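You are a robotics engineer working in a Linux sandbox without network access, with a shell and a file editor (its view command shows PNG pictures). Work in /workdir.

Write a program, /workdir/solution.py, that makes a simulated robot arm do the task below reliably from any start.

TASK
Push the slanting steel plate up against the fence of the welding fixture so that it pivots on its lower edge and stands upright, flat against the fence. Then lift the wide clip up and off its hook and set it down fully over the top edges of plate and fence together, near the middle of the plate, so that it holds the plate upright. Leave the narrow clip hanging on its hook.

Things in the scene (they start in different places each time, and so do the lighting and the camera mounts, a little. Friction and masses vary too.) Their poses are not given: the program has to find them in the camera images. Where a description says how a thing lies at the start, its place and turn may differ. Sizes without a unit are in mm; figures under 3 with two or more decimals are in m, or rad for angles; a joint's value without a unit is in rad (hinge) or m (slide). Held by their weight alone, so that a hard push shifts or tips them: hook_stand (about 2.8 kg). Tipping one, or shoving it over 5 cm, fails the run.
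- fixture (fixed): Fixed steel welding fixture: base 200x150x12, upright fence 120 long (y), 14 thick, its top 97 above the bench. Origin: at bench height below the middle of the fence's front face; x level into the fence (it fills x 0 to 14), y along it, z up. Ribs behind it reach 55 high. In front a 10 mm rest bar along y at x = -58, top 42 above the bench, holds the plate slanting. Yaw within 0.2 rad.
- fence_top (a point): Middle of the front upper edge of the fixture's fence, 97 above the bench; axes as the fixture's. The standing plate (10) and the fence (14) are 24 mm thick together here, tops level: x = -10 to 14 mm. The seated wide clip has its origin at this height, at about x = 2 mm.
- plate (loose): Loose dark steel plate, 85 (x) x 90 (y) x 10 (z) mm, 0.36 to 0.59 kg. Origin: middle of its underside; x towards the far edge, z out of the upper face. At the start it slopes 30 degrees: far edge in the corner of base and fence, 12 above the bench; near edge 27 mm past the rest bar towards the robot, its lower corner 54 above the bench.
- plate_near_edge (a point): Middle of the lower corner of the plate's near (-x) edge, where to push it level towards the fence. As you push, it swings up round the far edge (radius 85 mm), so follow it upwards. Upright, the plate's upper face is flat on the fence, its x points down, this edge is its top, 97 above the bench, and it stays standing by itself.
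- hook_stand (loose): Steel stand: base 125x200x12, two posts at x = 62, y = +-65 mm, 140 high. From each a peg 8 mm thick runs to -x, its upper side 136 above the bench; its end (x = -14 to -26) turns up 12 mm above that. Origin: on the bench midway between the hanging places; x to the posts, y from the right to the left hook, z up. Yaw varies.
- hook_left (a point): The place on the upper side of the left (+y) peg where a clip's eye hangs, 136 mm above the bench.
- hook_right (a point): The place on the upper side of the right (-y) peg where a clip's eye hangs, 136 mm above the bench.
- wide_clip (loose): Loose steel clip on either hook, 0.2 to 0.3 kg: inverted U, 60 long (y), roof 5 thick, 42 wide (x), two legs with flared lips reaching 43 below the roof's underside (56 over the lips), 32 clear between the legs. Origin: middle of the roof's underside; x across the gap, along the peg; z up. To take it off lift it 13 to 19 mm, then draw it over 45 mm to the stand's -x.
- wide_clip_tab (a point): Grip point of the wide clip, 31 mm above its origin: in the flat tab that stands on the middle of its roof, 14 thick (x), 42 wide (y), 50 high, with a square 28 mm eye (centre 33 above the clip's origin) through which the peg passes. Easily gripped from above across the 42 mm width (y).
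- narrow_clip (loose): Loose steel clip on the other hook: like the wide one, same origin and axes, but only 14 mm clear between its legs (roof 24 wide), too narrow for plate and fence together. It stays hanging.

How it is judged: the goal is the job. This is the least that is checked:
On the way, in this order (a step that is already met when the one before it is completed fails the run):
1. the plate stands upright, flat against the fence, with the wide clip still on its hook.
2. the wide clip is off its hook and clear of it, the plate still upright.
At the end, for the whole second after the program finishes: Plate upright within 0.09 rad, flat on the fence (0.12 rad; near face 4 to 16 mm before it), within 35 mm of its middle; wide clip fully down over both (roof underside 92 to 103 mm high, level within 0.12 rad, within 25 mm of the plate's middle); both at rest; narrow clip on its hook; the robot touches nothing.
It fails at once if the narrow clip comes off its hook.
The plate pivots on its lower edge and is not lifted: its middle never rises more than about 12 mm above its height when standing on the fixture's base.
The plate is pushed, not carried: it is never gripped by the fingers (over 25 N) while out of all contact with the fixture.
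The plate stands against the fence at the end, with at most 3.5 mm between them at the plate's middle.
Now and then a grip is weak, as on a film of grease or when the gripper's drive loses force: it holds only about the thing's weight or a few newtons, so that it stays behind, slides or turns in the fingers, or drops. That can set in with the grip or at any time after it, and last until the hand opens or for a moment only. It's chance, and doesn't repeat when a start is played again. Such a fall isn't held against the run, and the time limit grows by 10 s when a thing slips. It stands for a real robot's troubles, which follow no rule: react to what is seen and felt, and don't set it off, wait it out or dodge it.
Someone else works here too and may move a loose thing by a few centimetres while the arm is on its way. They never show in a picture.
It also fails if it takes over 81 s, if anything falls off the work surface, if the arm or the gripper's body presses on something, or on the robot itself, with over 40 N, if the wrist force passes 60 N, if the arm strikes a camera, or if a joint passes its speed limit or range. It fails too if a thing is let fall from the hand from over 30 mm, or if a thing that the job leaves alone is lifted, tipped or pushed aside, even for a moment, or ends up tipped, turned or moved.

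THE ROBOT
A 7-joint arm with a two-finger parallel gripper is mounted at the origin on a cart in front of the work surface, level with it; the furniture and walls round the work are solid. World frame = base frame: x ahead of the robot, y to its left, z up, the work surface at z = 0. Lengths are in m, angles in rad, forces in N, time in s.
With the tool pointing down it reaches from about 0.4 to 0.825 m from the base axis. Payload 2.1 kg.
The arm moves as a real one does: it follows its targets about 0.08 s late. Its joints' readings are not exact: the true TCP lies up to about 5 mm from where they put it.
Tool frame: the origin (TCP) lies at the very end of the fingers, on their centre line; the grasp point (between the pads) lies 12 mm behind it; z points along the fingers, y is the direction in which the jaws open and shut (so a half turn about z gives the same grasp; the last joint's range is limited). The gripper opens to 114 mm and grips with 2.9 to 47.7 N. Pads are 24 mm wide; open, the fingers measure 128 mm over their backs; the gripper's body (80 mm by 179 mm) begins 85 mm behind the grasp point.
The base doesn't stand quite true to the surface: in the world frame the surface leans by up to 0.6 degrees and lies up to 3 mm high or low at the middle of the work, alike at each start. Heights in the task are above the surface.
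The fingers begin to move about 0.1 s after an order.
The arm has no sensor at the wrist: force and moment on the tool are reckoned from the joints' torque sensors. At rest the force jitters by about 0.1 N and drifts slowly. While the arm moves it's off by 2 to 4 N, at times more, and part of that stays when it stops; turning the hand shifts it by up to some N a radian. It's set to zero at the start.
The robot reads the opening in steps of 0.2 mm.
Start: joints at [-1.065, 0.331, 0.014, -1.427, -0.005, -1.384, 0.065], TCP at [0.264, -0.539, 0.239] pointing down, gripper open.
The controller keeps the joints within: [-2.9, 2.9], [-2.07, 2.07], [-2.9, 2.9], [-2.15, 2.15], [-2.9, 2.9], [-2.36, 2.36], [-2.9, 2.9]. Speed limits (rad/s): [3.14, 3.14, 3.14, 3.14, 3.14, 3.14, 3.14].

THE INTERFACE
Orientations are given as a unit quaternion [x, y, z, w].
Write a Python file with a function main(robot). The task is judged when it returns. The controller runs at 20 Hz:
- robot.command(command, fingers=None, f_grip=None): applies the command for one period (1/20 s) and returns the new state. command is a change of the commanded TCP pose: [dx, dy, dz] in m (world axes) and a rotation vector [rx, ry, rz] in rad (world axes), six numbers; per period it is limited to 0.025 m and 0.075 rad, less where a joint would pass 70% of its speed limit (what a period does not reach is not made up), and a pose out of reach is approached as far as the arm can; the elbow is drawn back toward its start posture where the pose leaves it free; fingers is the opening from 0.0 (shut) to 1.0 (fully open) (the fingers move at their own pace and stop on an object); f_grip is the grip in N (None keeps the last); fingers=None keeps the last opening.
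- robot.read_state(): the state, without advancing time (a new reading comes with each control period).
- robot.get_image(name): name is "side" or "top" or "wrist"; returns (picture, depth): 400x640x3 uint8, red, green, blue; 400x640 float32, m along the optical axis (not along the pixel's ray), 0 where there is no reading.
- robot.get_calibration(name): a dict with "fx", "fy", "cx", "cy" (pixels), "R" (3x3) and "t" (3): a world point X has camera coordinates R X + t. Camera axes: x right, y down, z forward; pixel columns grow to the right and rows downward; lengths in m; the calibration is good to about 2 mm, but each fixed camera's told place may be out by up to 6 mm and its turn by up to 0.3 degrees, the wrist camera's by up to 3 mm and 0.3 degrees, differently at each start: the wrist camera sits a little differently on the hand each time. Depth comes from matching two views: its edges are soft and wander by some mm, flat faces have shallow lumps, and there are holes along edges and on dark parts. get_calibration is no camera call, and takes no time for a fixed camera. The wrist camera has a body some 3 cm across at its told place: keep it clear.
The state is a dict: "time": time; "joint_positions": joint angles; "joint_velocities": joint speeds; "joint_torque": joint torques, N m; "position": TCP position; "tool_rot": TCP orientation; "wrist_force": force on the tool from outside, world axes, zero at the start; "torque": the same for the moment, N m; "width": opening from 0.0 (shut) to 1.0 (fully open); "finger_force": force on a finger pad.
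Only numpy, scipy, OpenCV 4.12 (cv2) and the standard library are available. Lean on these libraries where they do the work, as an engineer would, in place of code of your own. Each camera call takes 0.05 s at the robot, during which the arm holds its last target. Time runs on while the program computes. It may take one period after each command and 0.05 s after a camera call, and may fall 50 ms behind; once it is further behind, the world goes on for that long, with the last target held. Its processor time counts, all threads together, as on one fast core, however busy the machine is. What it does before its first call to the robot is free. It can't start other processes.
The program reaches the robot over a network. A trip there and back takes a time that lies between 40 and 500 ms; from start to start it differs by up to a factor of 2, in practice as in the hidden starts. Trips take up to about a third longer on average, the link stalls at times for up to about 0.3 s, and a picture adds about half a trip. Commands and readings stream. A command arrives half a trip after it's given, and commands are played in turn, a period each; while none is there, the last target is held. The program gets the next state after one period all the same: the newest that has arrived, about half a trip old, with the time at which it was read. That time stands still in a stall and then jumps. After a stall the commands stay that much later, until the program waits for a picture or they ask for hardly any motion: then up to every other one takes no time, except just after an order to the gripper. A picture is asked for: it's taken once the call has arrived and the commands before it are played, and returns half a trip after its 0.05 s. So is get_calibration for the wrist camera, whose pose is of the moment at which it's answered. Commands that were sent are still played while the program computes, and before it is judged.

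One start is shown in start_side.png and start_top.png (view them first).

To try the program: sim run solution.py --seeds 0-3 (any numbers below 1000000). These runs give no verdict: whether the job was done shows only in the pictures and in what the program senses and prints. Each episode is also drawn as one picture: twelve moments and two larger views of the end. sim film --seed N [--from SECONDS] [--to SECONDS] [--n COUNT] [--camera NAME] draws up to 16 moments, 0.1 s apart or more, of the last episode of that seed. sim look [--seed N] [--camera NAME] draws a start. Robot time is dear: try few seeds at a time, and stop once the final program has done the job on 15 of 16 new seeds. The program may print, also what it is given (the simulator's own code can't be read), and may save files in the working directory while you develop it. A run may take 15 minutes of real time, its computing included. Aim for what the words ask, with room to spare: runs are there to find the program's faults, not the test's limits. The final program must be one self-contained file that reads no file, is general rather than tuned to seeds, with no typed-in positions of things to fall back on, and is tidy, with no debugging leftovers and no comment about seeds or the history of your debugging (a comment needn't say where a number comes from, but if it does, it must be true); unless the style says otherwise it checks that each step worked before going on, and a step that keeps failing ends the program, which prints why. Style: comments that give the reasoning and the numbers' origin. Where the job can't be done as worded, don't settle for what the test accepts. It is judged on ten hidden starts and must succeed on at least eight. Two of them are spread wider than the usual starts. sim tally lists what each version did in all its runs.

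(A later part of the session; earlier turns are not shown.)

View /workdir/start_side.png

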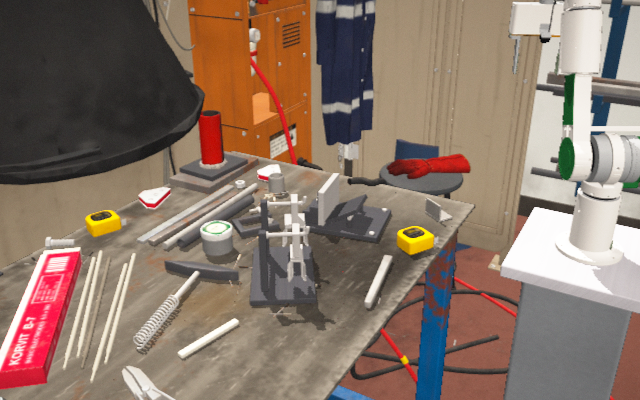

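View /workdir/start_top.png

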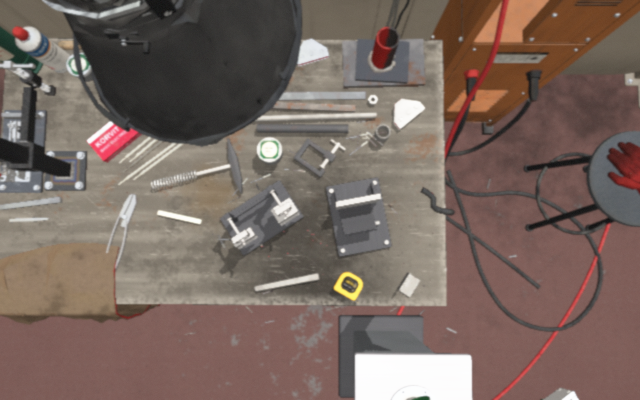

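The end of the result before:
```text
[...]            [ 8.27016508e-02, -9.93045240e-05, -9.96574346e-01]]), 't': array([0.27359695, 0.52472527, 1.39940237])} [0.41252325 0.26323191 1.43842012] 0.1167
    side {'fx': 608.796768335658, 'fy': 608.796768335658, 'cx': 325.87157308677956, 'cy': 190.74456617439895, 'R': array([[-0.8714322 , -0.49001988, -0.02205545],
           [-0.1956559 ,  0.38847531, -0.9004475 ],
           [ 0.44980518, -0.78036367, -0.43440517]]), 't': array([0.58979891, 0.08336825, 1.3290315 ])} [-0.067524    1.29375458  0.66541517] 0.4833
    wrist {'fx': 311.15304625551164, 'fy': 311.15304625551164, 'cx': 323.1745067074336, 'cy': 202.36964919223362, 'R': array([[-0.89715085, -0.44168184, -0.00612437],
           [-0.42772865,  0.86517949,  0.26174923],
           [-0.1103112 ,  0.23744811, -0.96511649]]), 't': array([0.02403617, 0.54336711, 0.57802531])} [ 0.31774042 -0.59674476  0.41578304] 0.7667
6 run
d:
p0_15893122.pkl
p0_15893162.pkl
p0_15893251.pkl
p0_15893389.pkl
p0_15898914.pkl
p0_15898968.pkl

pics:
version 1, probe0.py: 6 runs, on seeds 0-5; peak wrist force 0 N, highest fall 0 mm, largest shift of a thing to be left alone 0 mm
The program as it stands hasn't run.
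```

```bash
cd /workdir; cat > v.py <<'E'
import numpy as np, cv2, pickle, glob
def cloud(d,c):
    v,u=np.mgrid[:400,:640]
    P=np.stack([(u-c['cx'])/c['fx']*d,(v-c['cy'])/c['fy']*d,d],-1)
    return (P-c['t'])@c['R']
def hm(d,c,lo=-.01,hi=.17):
    z=cloud(d,c)[...,2]
    h=cv2.applyColorMap(np.clip((z-lo)/(hi-lo)*255,0,255).astype(np.uint8),cv2.COLORMAP_TURBO); h[d==0]=0
    return h
E
cat > a.py <<'E'
from v import *
rows=[]
for f in sorted(glob.glob('d/p0*')):
    o=pickle.load(open(f,'rb')); im,d,c=o['top']
    r=np.hstack([im[110:310,170:450,::-1],hm(d,c)[110:310,170:450]])
    rows.append(cv2.resize(r,None,fx=1.7,fy=1.7,interpolation=cv2.INTER_CUBIC))
cv2.imwrite('t.png',np.hstack([np.vstack(rows[:3]),np.vstack(rows[3:])]))
im,d,c=o['top'];a=hm(d,c,0,.8)
im,d,c=o['side'];b=hm(d,c)
im,d,c=o['wrist']
cv2.imwrite('t2.png',np.vstack([np.hstack([a,b]),np.hstack([im[...,::-1],hm(d,c,-.8,.4)])]))
from scipy.spatial.transform import Rotation as Ro
s=o['s'];R=Ro.from_quat(s['tool_rot']).as_matrix();print(R);print(R.T@(-c['R'].T@c['t']-s['position']),R.T@c['R'].T)
im,d,c=o['top'];P=cloud(d,c)[d>0];Q=P[(P[:,2]>.25)&(P[:,0]>.3)&(abs(P[:,1])<.7)];print(Q.min(0),Q.max(0))
im,d,c=o['side'];P=cloud(d,c)[d>0];Q=P[(P[:,2]>.25)&(P[:,0]>.3)&(P[:,0]<.95)&(abs(P[:,1]-.4)<.4)];print(Q.min(0),Q.max(0))
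E
python3 a.py
```

View /workdir/t.png

View /workdir/t2.png

```text
[[ 0.44069463 -0.89765266  0.00281833]
 [-0.89764661 -0.44067215  0.00621427]
 [-0.0043363  -0.00526846 -0.99997672]]
[ 0.07658181 -0.02106197 -0.17963455] [[ 1.13120793e-03 -9.66258177e-01 -2.57573010e-01]
 [ 9.99998998e-01  1.31224152e-03 -5.30945782e-04]
 [ 8.51028701e-04 -2.57572152e-01  9.66258693e-01]]
[ 0.6655623  -0.49357011  0.2500029 ] [1.02083284 0.6999257  0.82483462]
[0.65516188 0.16942891 0.25075112] [0.94761813 0.79136839 0.53773197]
```

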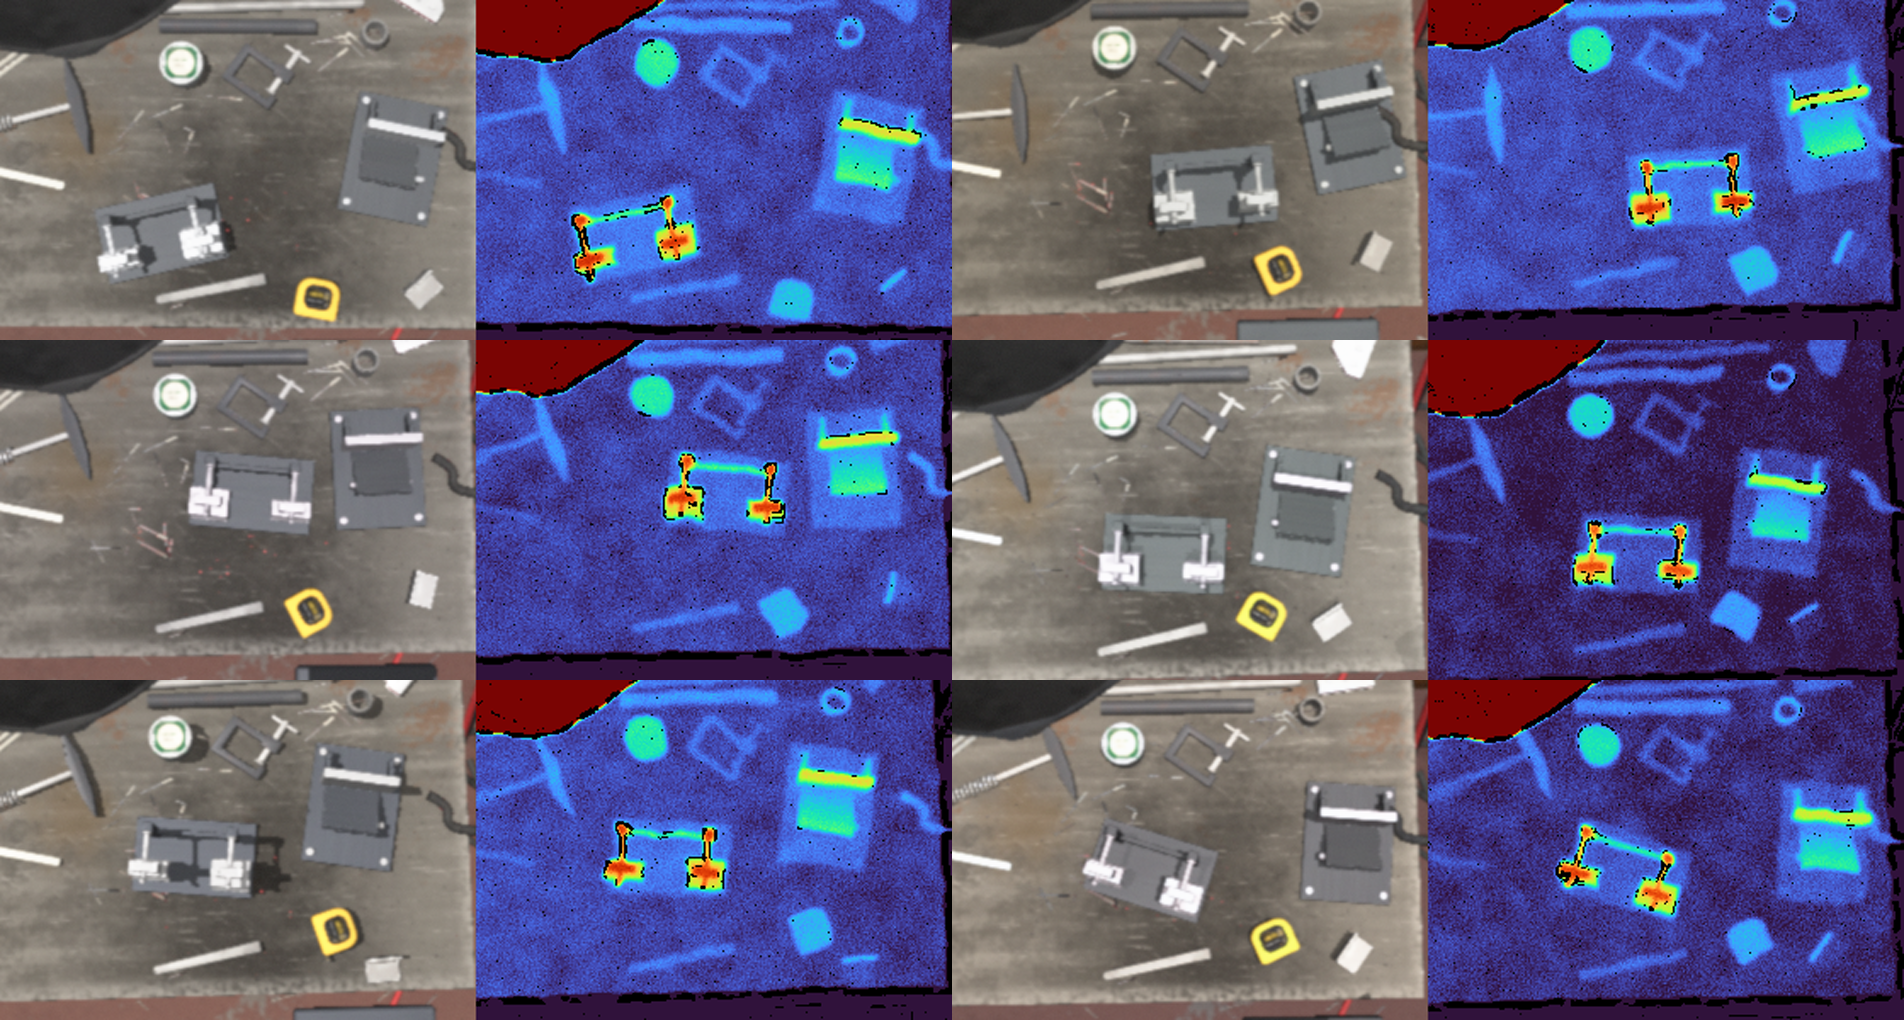

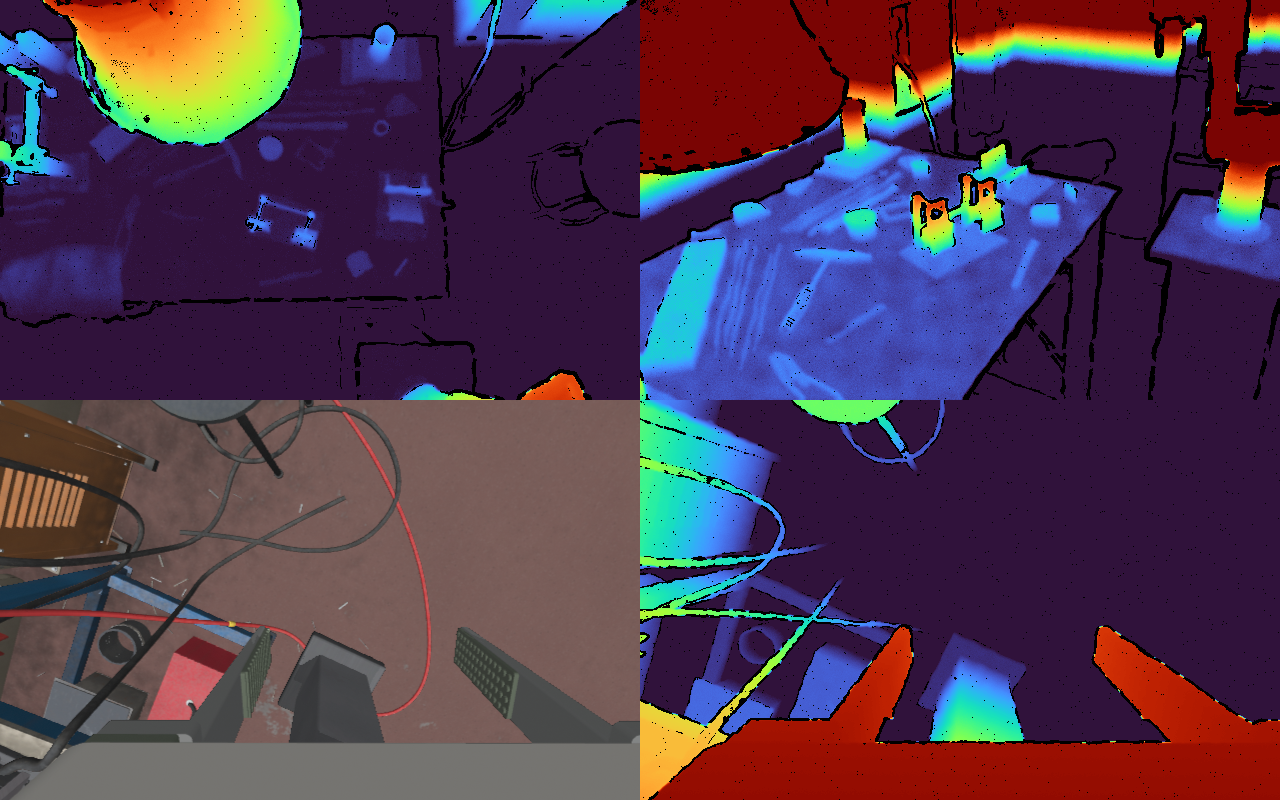

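```bash
cd /workdir; cat > probe1.py <<'E'
import numpy as np, pickle, time, cv2
from scipy.spatial.transform import Rotation as Ro
def cloud(d,c):
    v,u=np.mgrid[:400,:640]
    P=np.stack([(u-c['cx'])/c['fx']*d,(v-c['cy'])/c['fy']*d,d],-1)
    return (P-c['t'])@c['R']
def det(d,c):
    P=cloud(d,c)[d>0]; P=P[(P[:,0]>.35)&(P[:,0]<.75)&(P[:,1]>-.1)&(P[:,1]<.65)]
    S=P[(P[:,2]>.12)&(P[:,2]<.16)]; sc=S[:,:2].mean(0)
    F=P[(P[:,2]>.085)&(P[:,2]<.11)&(np.linalg.norm(P[:,:2]-sc,axis=1)>.14)]
    o=[]
    for Q in (F,S):
        m=Q[:,:2].mean(0); v=np.linalg.svd(Q[:,:2]-m)[2][1]; v*=np.sign(v[0]); o.append((m,np.arctan2(v[1],v[0])))
    return o
def main(robot):
    s=robot.read_state(); st={'p':s['position'].copy(),'R':Ro.from_quat(s['tool_rot'])}
    im,d=robot.get_image('top'); c=robot.get_calibration('top'); (f,fy),(h,hy)=det(d,c); print(f,fy,h,hy)
    out={'top':(im,d,c),'v':[],'log':[],'det':(f,fy,h,hy)}
    def go(p,yaw,tilt=0,fing=None):
        R=Ro.from_euler('ZYX',[yaw,-tilt,np.pi]); dp=np.array(p)-st['p']; dr=(R*st['R'].inv()).as_rotvec()
        n=int(max(np.linalg.norm(dp)/.012,np.linalg.norm(dr)/.035,14))
        u=np.linspace(0,1,n+1); u=u*u*(3-2*u)
        for k,du in enumerate(np.diff(u)):
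            s=robot.command(np.r_[dp,dr]*du,fing); out['log'].append((st['p']+dp*u[k+1],s))
        st['p']=np.array(p); st['R']=R
        for k in range(10):
            s=robot.command(np.zeros(6)); out['log'].append((st['p'],s))
        im,d=robot.get_image('wrist'); c=robot.get_calibration('wrist'); s=robot.read_state()
        print(s['time'],(s['position']-p).round(4),(Ro.from_quat(s['tool_rot'])*R.inv()).as_rotvec().round(4),s['wrist_force'].round(1),s['joint_positions'].round(2))
        out['v'].append((im,d,c,s))
    def at(m,y,x,yy,z): return [m[0]+x*np.cos(y)-yy*np.sin(y),m[1]+x*np.sin(y)+yy*np.cos(y),z]
    go(at(f,fy,-.12,0,.2),fy)
    go(at(f,fy,-.13,0,.12),fy,0,.35)
    go(at(f,fy,-.12,0,.09),fy,.4)
    go(at(f,fy,-.10,0,.17),fy,0)
    go(at(f,fy,-.0,0,.17),fy,0,.6)
    go(at(f,fy,-.0,0,.22),fy,0,0)
    go(at(h,hy,-.10,0,.22),hy,0,1)
    go(at(h,hy,-.02,.065,.17),hy)
    go(at(h,hy,-.02,-.065,.17),hy)
    go(at(h,hy,-.08,0,.17),hy,.5)
    pickle.dump(out,open('d/p1_%d.pkl'%(time.time()*1000%1e8),'wb'))
E
sim run probe1.py --seeds 0-1
cat > a.py <<'E'
from v import *
for i,f in enumerate(sorted(glob.glob('d/p1*'))):
    o=pickle.load(open(f,'rb'))
    r=[np.hstack([im[...,::-1],hm(d,c)]) for im,d,c,s in o['v']]
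    cv2.imwrite(f't{i}a.png',np.vstack([r[k] for k in (1,2,4,5)]))
    cv2.imwrite(f't{i}b.png',np.vstack(r[6:]))
E
python3 a.py
```

View /workdir/t0a.png

View /workdir/t0b.png

```text
seed 0: ran (20.23 s)
  peaks (forces smoothed over 0.04 s; joint_speed as a share of its limit): {'wrist_N': 1.81, 'joint_speed': 0.69}
  printed:
    [0.60001489 0.05043226] -0.2180361109220602 [0.42756776 0.43141954] 0.0631063914200296
    3.7167 [-0.002  -0.0036  0.0021] [-0.0064 -0.0033 -0.003 ] [-3.5 -0.4 -1.7] [-0.03  0.08  0.28 -1.82 -0.03 -1.25  0.48]
    5.25 [-0.0026 -0.003   0.0018] [-0.0065 -0.002  -0.0013] [-5.3 -1.4 -1.1] [ 0.1   0.15  0.15 -1.93 -0.03 -1.06  0.49]
    6.8 [-0.0038 -0.0013  0.0043] [ 0.0067  0.044  -0.0035] [-3.1  0.8 -2.6] [ 0.83  0.12 -0.47 -2.15 -0.25 -0.61  0.78]
    8.35 [-0.0026 -0.0013  0.0051] [ 0.0053  0.0419 -0.0013] [-2.3  0.7 -0.7] [ 0.46  0.26 -0.31 -1.69  0.1  -1.24  0.35]
    9.9417 [-0.0033 -0.0014  0.0046] [ 0.0049  0.0438 -0.0018] [-4.4 -2.1  0.3] [ 0.26  0.43 -0.18 -1.46  0.09 -1.31  0.3 ]
    11.4833 [-0.0035 -0.0018  0.0047] [ 0.0051  0.0437 -0.0025] [-4.9 -0.3 -0.6] [ 0.21  0.38 -0.1  -1.39  0.05 -1.41  0.33]
    14.2167 [-0.0038 -0.0019  0.0043] [-0.0076  0.0439 -0.0027] [-6.8 -1.  -0.6] [ 0.86  0.21  0.13 -1.62  0.01 -1.35  0.92]
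    15.75 [-0.0037 -0.0018  0.0046] [-0.007   0.0435 -0.0025] [-5.5 -2.2 -0.5] [ 0.85  0.44  0.11 -1.41 -0.02 -1.32  0.9 ]
    17.3167 [-0.0038 -0.0016  0.0042] [-0.007   0.0439 -0.0018] [-4.1 -1.2 -1.8] [ 0.77  0.28  0.01 -1.64  0.02 -1.26  0.71]
    18.8833 [-0.0038 -0.0026  0.004 ] [-0.0067  0.0442 -0.0052] [-3.6 -2.2 -2.2] [ 1.21  0.12 -0.   -1.96 -0.52 -0.93  1.44]
seed 1: ran (18.97 s)
  peaks (forces smoothed over 0.04 s; joint_speed as a share of its limit): {'wrist_N': 2.62, 'joint_speed': 0.68}
  printed:
    [0.61479772 0.03878129] -0.09359139325025222 [0.46401688 0.25724017] -0.059523937900978895
    3.5417 [-0.0021 -0.0042  0.0021] [-0.006  -0.0036 -0.0042] [ 0.9  5.2 -1.2] [-0.08  0.1   0.28 -1.8  -0.04 -1.25  0.3 ]
    5.025 [-0.0027 -0.003   0.0018] [-0.006  -0.0025 -0.0014] [ 0.   3.7 -0.8] [ 0.05  0.16  0.15 -1.91 -0.04 -1.06  0.31]
    6.5083 [-0.0034 -0.0014  0.0043] [ 0.0011  0.0375 -0.0033] [-1.3  3.5  1.6] [ 0.68  0.11 -0.43 -2.15 -0.15 -0.56  0.47]
    8.0 [-0.0025 -0.0012  0.0047] [-0.0002  0.036  -0.0008] [1.4 2.5 1.2] [ 0.39  0.27 -0.28 -1.67  0.08 -1.24  0.19]
    9.4833 [-0.0026 -0.0014  0.0043] [-0.0005  0.037  -0.0016] [1.  3.6 0.8] [ 0.22  0.45 -0.15 -1.43  0.07 -1.31  0.16]
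    10.975 [-0.0029 -0.0018  0.0048] [-0.0002  0.0367 -0.0024] [3.2 2.8 0.1] [ 0.18  0.41 -0.08 -1.36  0.04 -1.41  0.19]
    13.1583 [-0.0042 -0.0025  0.0034] [-0.0028  0.0391 -0.0029] [0.6 3.5 2.5] [ 0.65  0.04  0.04 -1.81  0.02 -1.32  0.75]
    14.6333 [-0.0034 -0.0018  0.0045] [-0.0012  0.0372 -0.0024] [ 1.3  4.6 -1.4] [ 0.65  0.28  0.04 -1.64  0.01 -1.25  0.74]
    16.1417 [-0.0041  0.0002  0.0041] [-0.001   0.0377  0.0025] [ 0.3  2.8 -1.1] [ 0.54  0.16 -0.07 -1.8   0.03 -1.22  0.52]
    17.6333 [-0.0017 -0.0056  0.0035] [-0.0003  0.0575 -0.0057] [0.1 4.  1. ] [ 1.18 -0.07 -0.23 -2.15 -0.51 -0.89  1.31]
seed 0 drawn, picture: /workdir/pics/film_8_0.png
seed 1 drawn, picture: /workdir/pics/film_8_1.png
2 run
```

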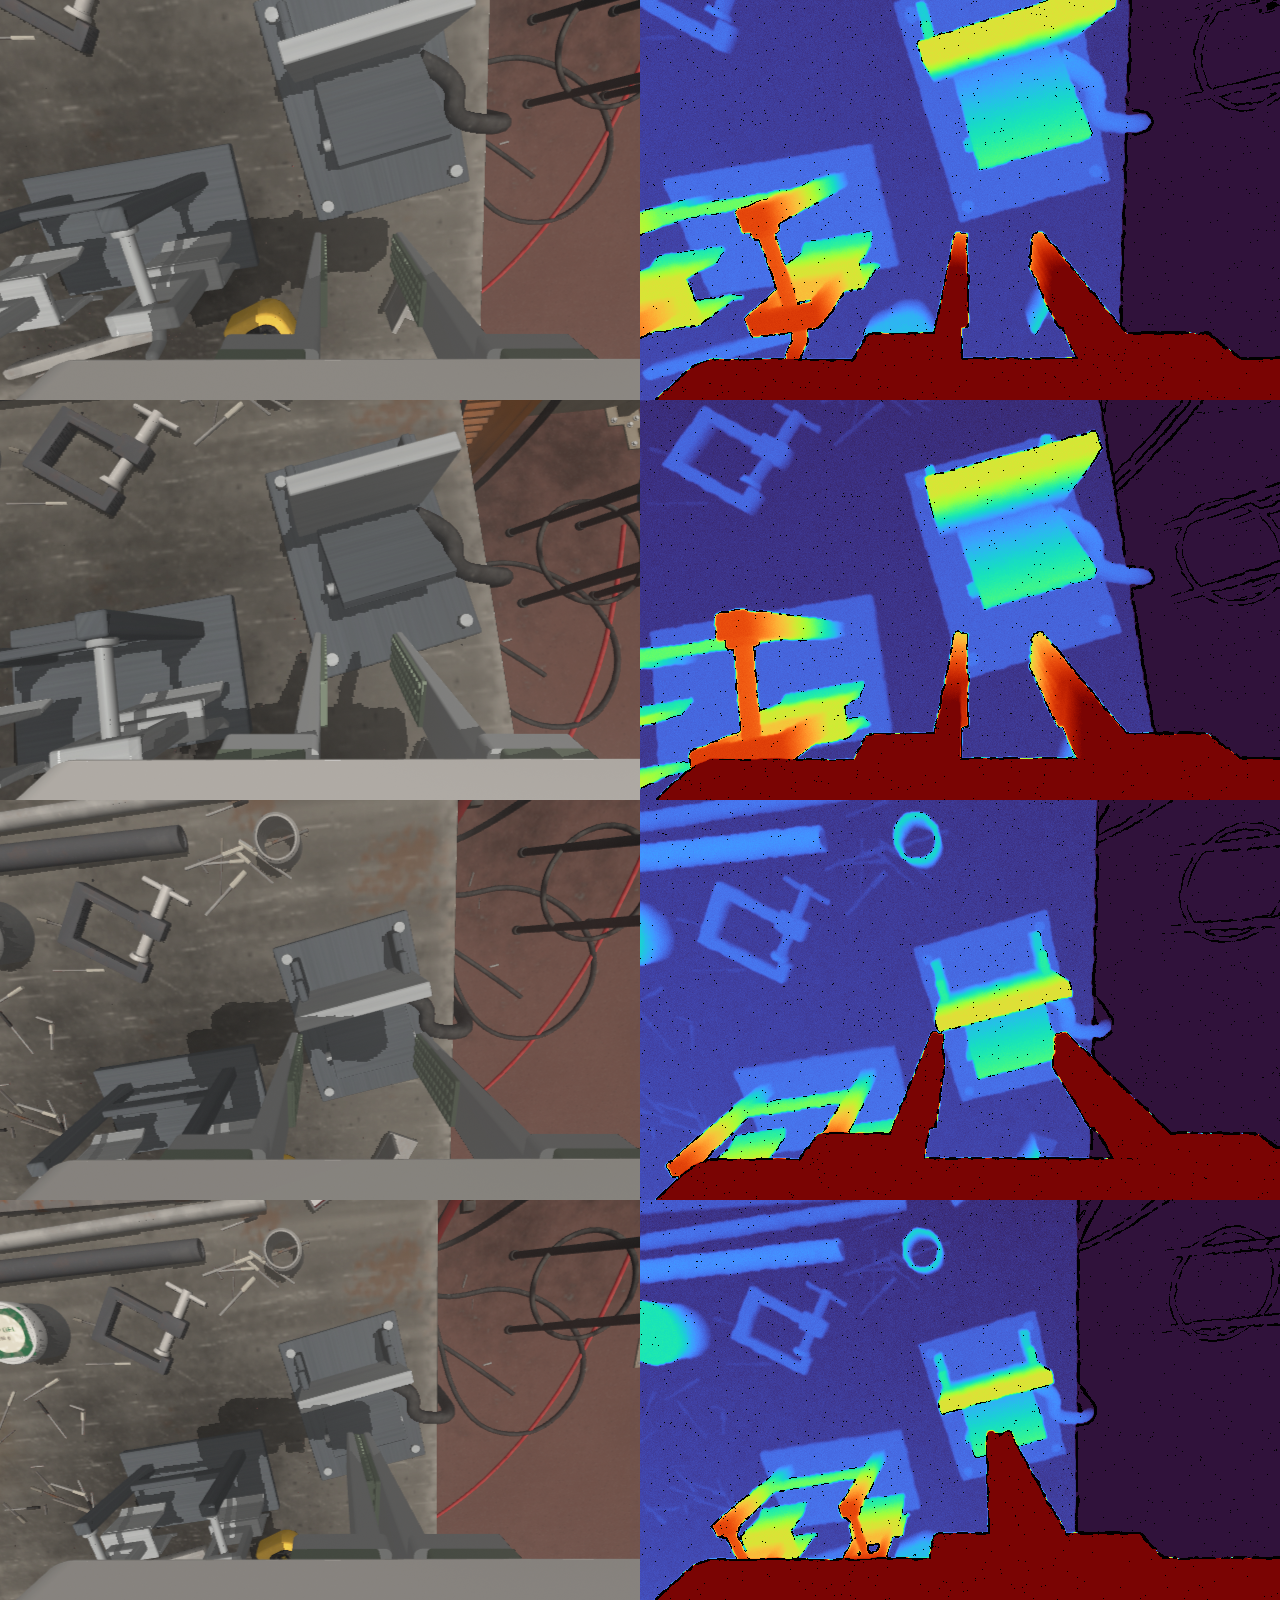

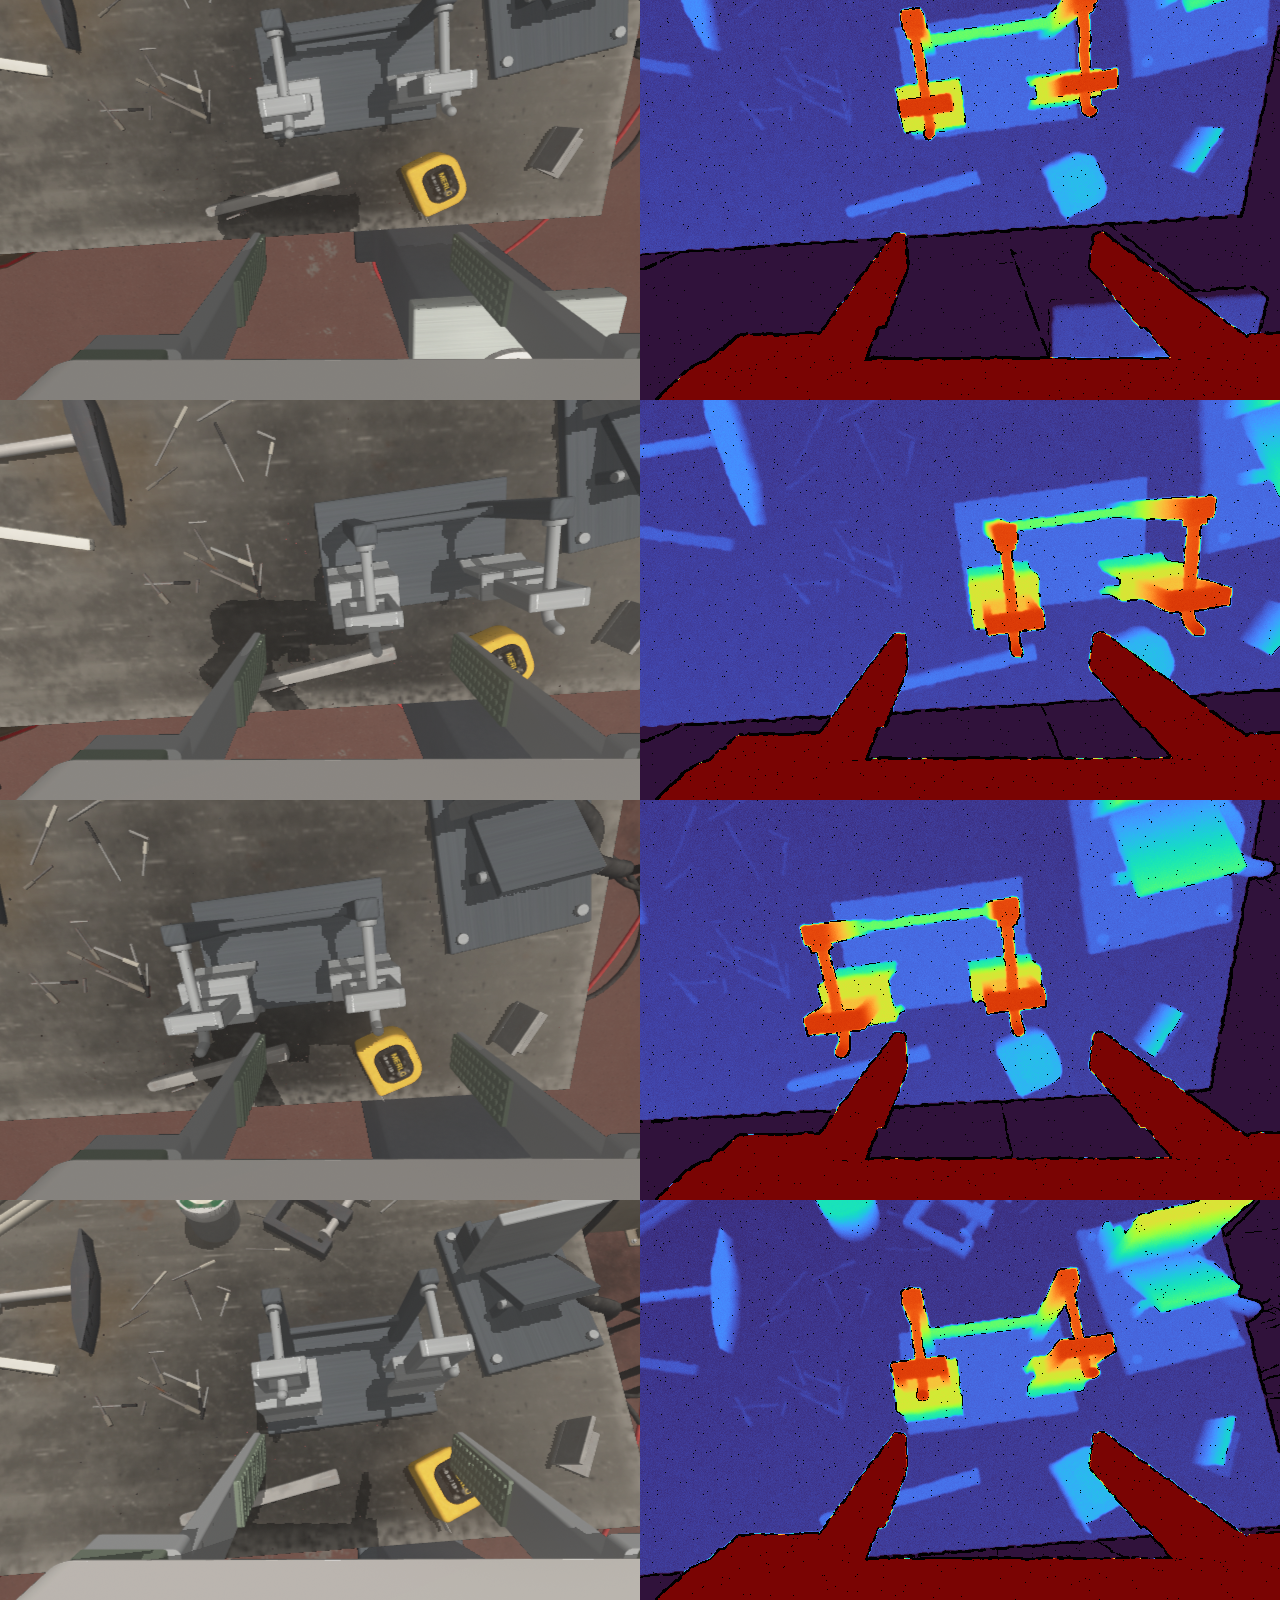

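```bash
cd /workdir; cat >> v.py <<'E'
from scipy.spatial.transform import Rotation as Ro
def scat(sets,ax,lim,sc=4,step=10):
    (a0,a1),(b0,b1)=lim
    W,H=int((a1-a0)*sc),int((b1-b0)*sc); im=np.full((H,W,3),255,np.uint8)
    for a in range(int(np.ceil(a0/step))*step,a1,step):
        x=int((a-a0)*sc); cv2.line(im,(x,0),(x,H),(215,)*3); 
        if a%(2*step)==0: cv2.putText(im,str(a),(x,H-3),0,.35,(0,0,0))
    for b in range(int(np.ceil(b0/step))*step,b1,step):
        y=int((b1-b)*sc); cv2.line(im,(0,y),(W,y),(215,)*3); cv2.putText(im,str(b),(0,y),0,.35,(0,0,0))
    cols=[(200,0,0),(0,150,0),(0,0,220),(200,0,200),(0,160,200),(80,80,80),(160,160,0)]
    for k,P in enumerate(sets):
        x=((P[:,ax[0]]*1e3-a0)*sc).astype(int); y=((b1-P[:,ax[1]]*1e3)*sc).astype(int)
        m=(x>=0)&(x<W)&(y>=0)&(y<H); im[y[m],x[m]]=cols[k%7]
    return im
def tile(rows):
    R=[]
    for r in rows:
        h=max(i.shape[0] for i in r); R.append(np.hstack([np.pad(i,((0,h-i.shape[0]+3),(0,3),(0,0))) for i in r]))
    w=max(i.shape[1] for i in R); return np.vstack([np.pad(i,((0,0),(0,w-i.shape[1]),(0,0))) for i in R])
E
cat > a.py <<'E'
from v import *
O=[pickle.load(open(f,'rb')) for f in sorted(glob.glob('d/p0*'))]
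S=[]
for o in O:
    im,d,c=o['wrist'];s=o['s'];P=(cloud(d,c)[d>0]-s['position'])@Ro.from_quat(s['tool_rot']).as_matrix(); S.append(P[np.linalg.norm(P,axis=1)<.2])
a=scat(S[:1],(1,2),((-100,100),(-120,10)),5);b=scat(S[:1],(0,2),((-30,60),(-120,10)),5)
c_=scat(S[:3],(1,2),((-100,100),(-60,10)),5);e=scat(S,(0,2),((-30,60),(-60,10)),5)
f=scat([P[P[:,2]>-.025] for P in S[:3]],(1,0),((-100,100),(-25,25)),5)
g=[cv2.resize(o['wrist'][0][215:275,235:295,::-1],None,fx=4,fy=4,interpolation=cv2.INTER_CUBIC) for o in O]
h=[cv2.resize(o['wrist'][0][215:275,440:500,::-1],None,fx=4,fy=4,interpolation=cv2.INTER_CUBIC) for o in O]
cv2.imwrite('t.png',tile([[a,b],[c_,e],[f],g,h]))

from scipy.optimize import least_squares
def sdf(P,B):
    return np.min([ (lambda q: np.linalg.norm(np.maximum(q,0),axis=1)+np.minimum(q.max(1),0))(abs(P-(b[:,0]+b[:,1])/2)-(b[:,1]-b[:,0])/2) for b in np.array(B).reshape(-1,3,2)/1e3],0)
def loc(P,x): return (P-x[:3])@Ro.from_euler('z',x[3]).as_matrix()
FX=[[0,14,-60,60,0,97],[-120,80,-75,75,0,12]]
ST=[[54,70,57,73,0,140],[54,70,-73,-57,0,140],[-20,60,61,69,128,136],[-20,60,-69,-61,128,136]]
rows=[]
for f in sorted(glob.glob('d/p1*')):
    o=pickle.load(open(f,'rb')); f,fy,h,hy=o['det']; A=[];B=[]
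    for k,(im,d,c,s) in enumerate(o['v']):
        P=cloud(d,c)[d>0]; x=np.r_[f,0,fy] if k<6 else np.r_[h-[.015,0],0,hy]; M=FX if k<6 else ST
        for g in (.03,.01,.005):
            L=loc(P,x);Q=P[(sdf(L,M)<g)&(L[:,2]>.07)&((L[:,0]>.015)|(k<6))][::3]
            x=least_squares(lambda x:sdf(loc(Q,x),M),x,loss='cauchy',f_scale=g/4,x_scale=[1,1,1,10]).x
        print(k,x.round(4)); (A if k<6 else B).append(loc(P,x))
    A=[P[(abs(P[:,1])<.08)] for P in A]
    B=[P[(abs(P[:,1])<.11)&(abs(P[:,0])<.1)] for P in B]
cv2.imwrite('t2.png',tile([[scat(A,(0,2),((-140,100),(-5,105)),4),scat([P[P[:,2]>.008] for P in A[:1]+A[4:5]]+[P[P[:,2]>.02] for P in A[3:5]],(0,1),((-140,100),(-85,85)),3)],
 [scat([P[P[:,1]>0] for P in B],(0,2),((-50,100),(-5,155)),4),scat([P[P[:,1]<0] for P in B],(0,2),((-50,100),(-5,155)),4)],[scat(B,(1,2),((-110,110),(-5,155)),3),scat([P[P[:,2]>.008] for P in B[1:3]]+[P[P[:,2]>.12] for P in B[1:3]],(1,0),((-110,110),(-60,100)),3)]]))
E
python3 a.py
```

View /workdir/t.png

View /workdir/t2.png

```text
0 [ 0.6048  0.0257 -0.0014  0.1863]
1 [ 0.6061  0.0237 -0.0008  0.1881]
2 [ 0.6043  0.023  -0.0026  0.1897]
3 [0.6056 0.0224 0.     0.1845]
4 [6.050e-01 2.350e-02 2.000e-04 1.821e-01]
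5 [ 0.6041  0.0236 -0.001   0.1823]
6 [ 0.4522  0.2418 -0.0006  0.0789]
7 [0.4507 0.2412 0.     0.0749]
8 [ 4.495e-01  2.419e-01 -4.000e-04  6.970e-02]
9 [ 0.4518  0.2426 -0.0013  0.0736]
0 [ 0.5863  0.0503  0.0298 -0.1919]
1 [ 0.5866  0.0459 -0.001  -0.1877]
2 [ 0.5849  0.0436 -0.0027 -0.1888]
3 [ 5.857e-01  4.340e-02 -3.000e-04 -1.899e-01]
4 [ 0.5841  0.0436 -0.0008 -0.1909]
5 [ 0.5837  0.0448 -0.0018 -0.1858]
6 [ 4.037e-01  4.214e-01 -2.000e-04  2.410e-01]
7 [ 4.026e-01  4.204e-01 -1.000e-04  2.377e-01]
8 [0.4016 0.421  0.     0.2344]
9 [ 0.4051  0.4223 -0.0009  0.2372]
```

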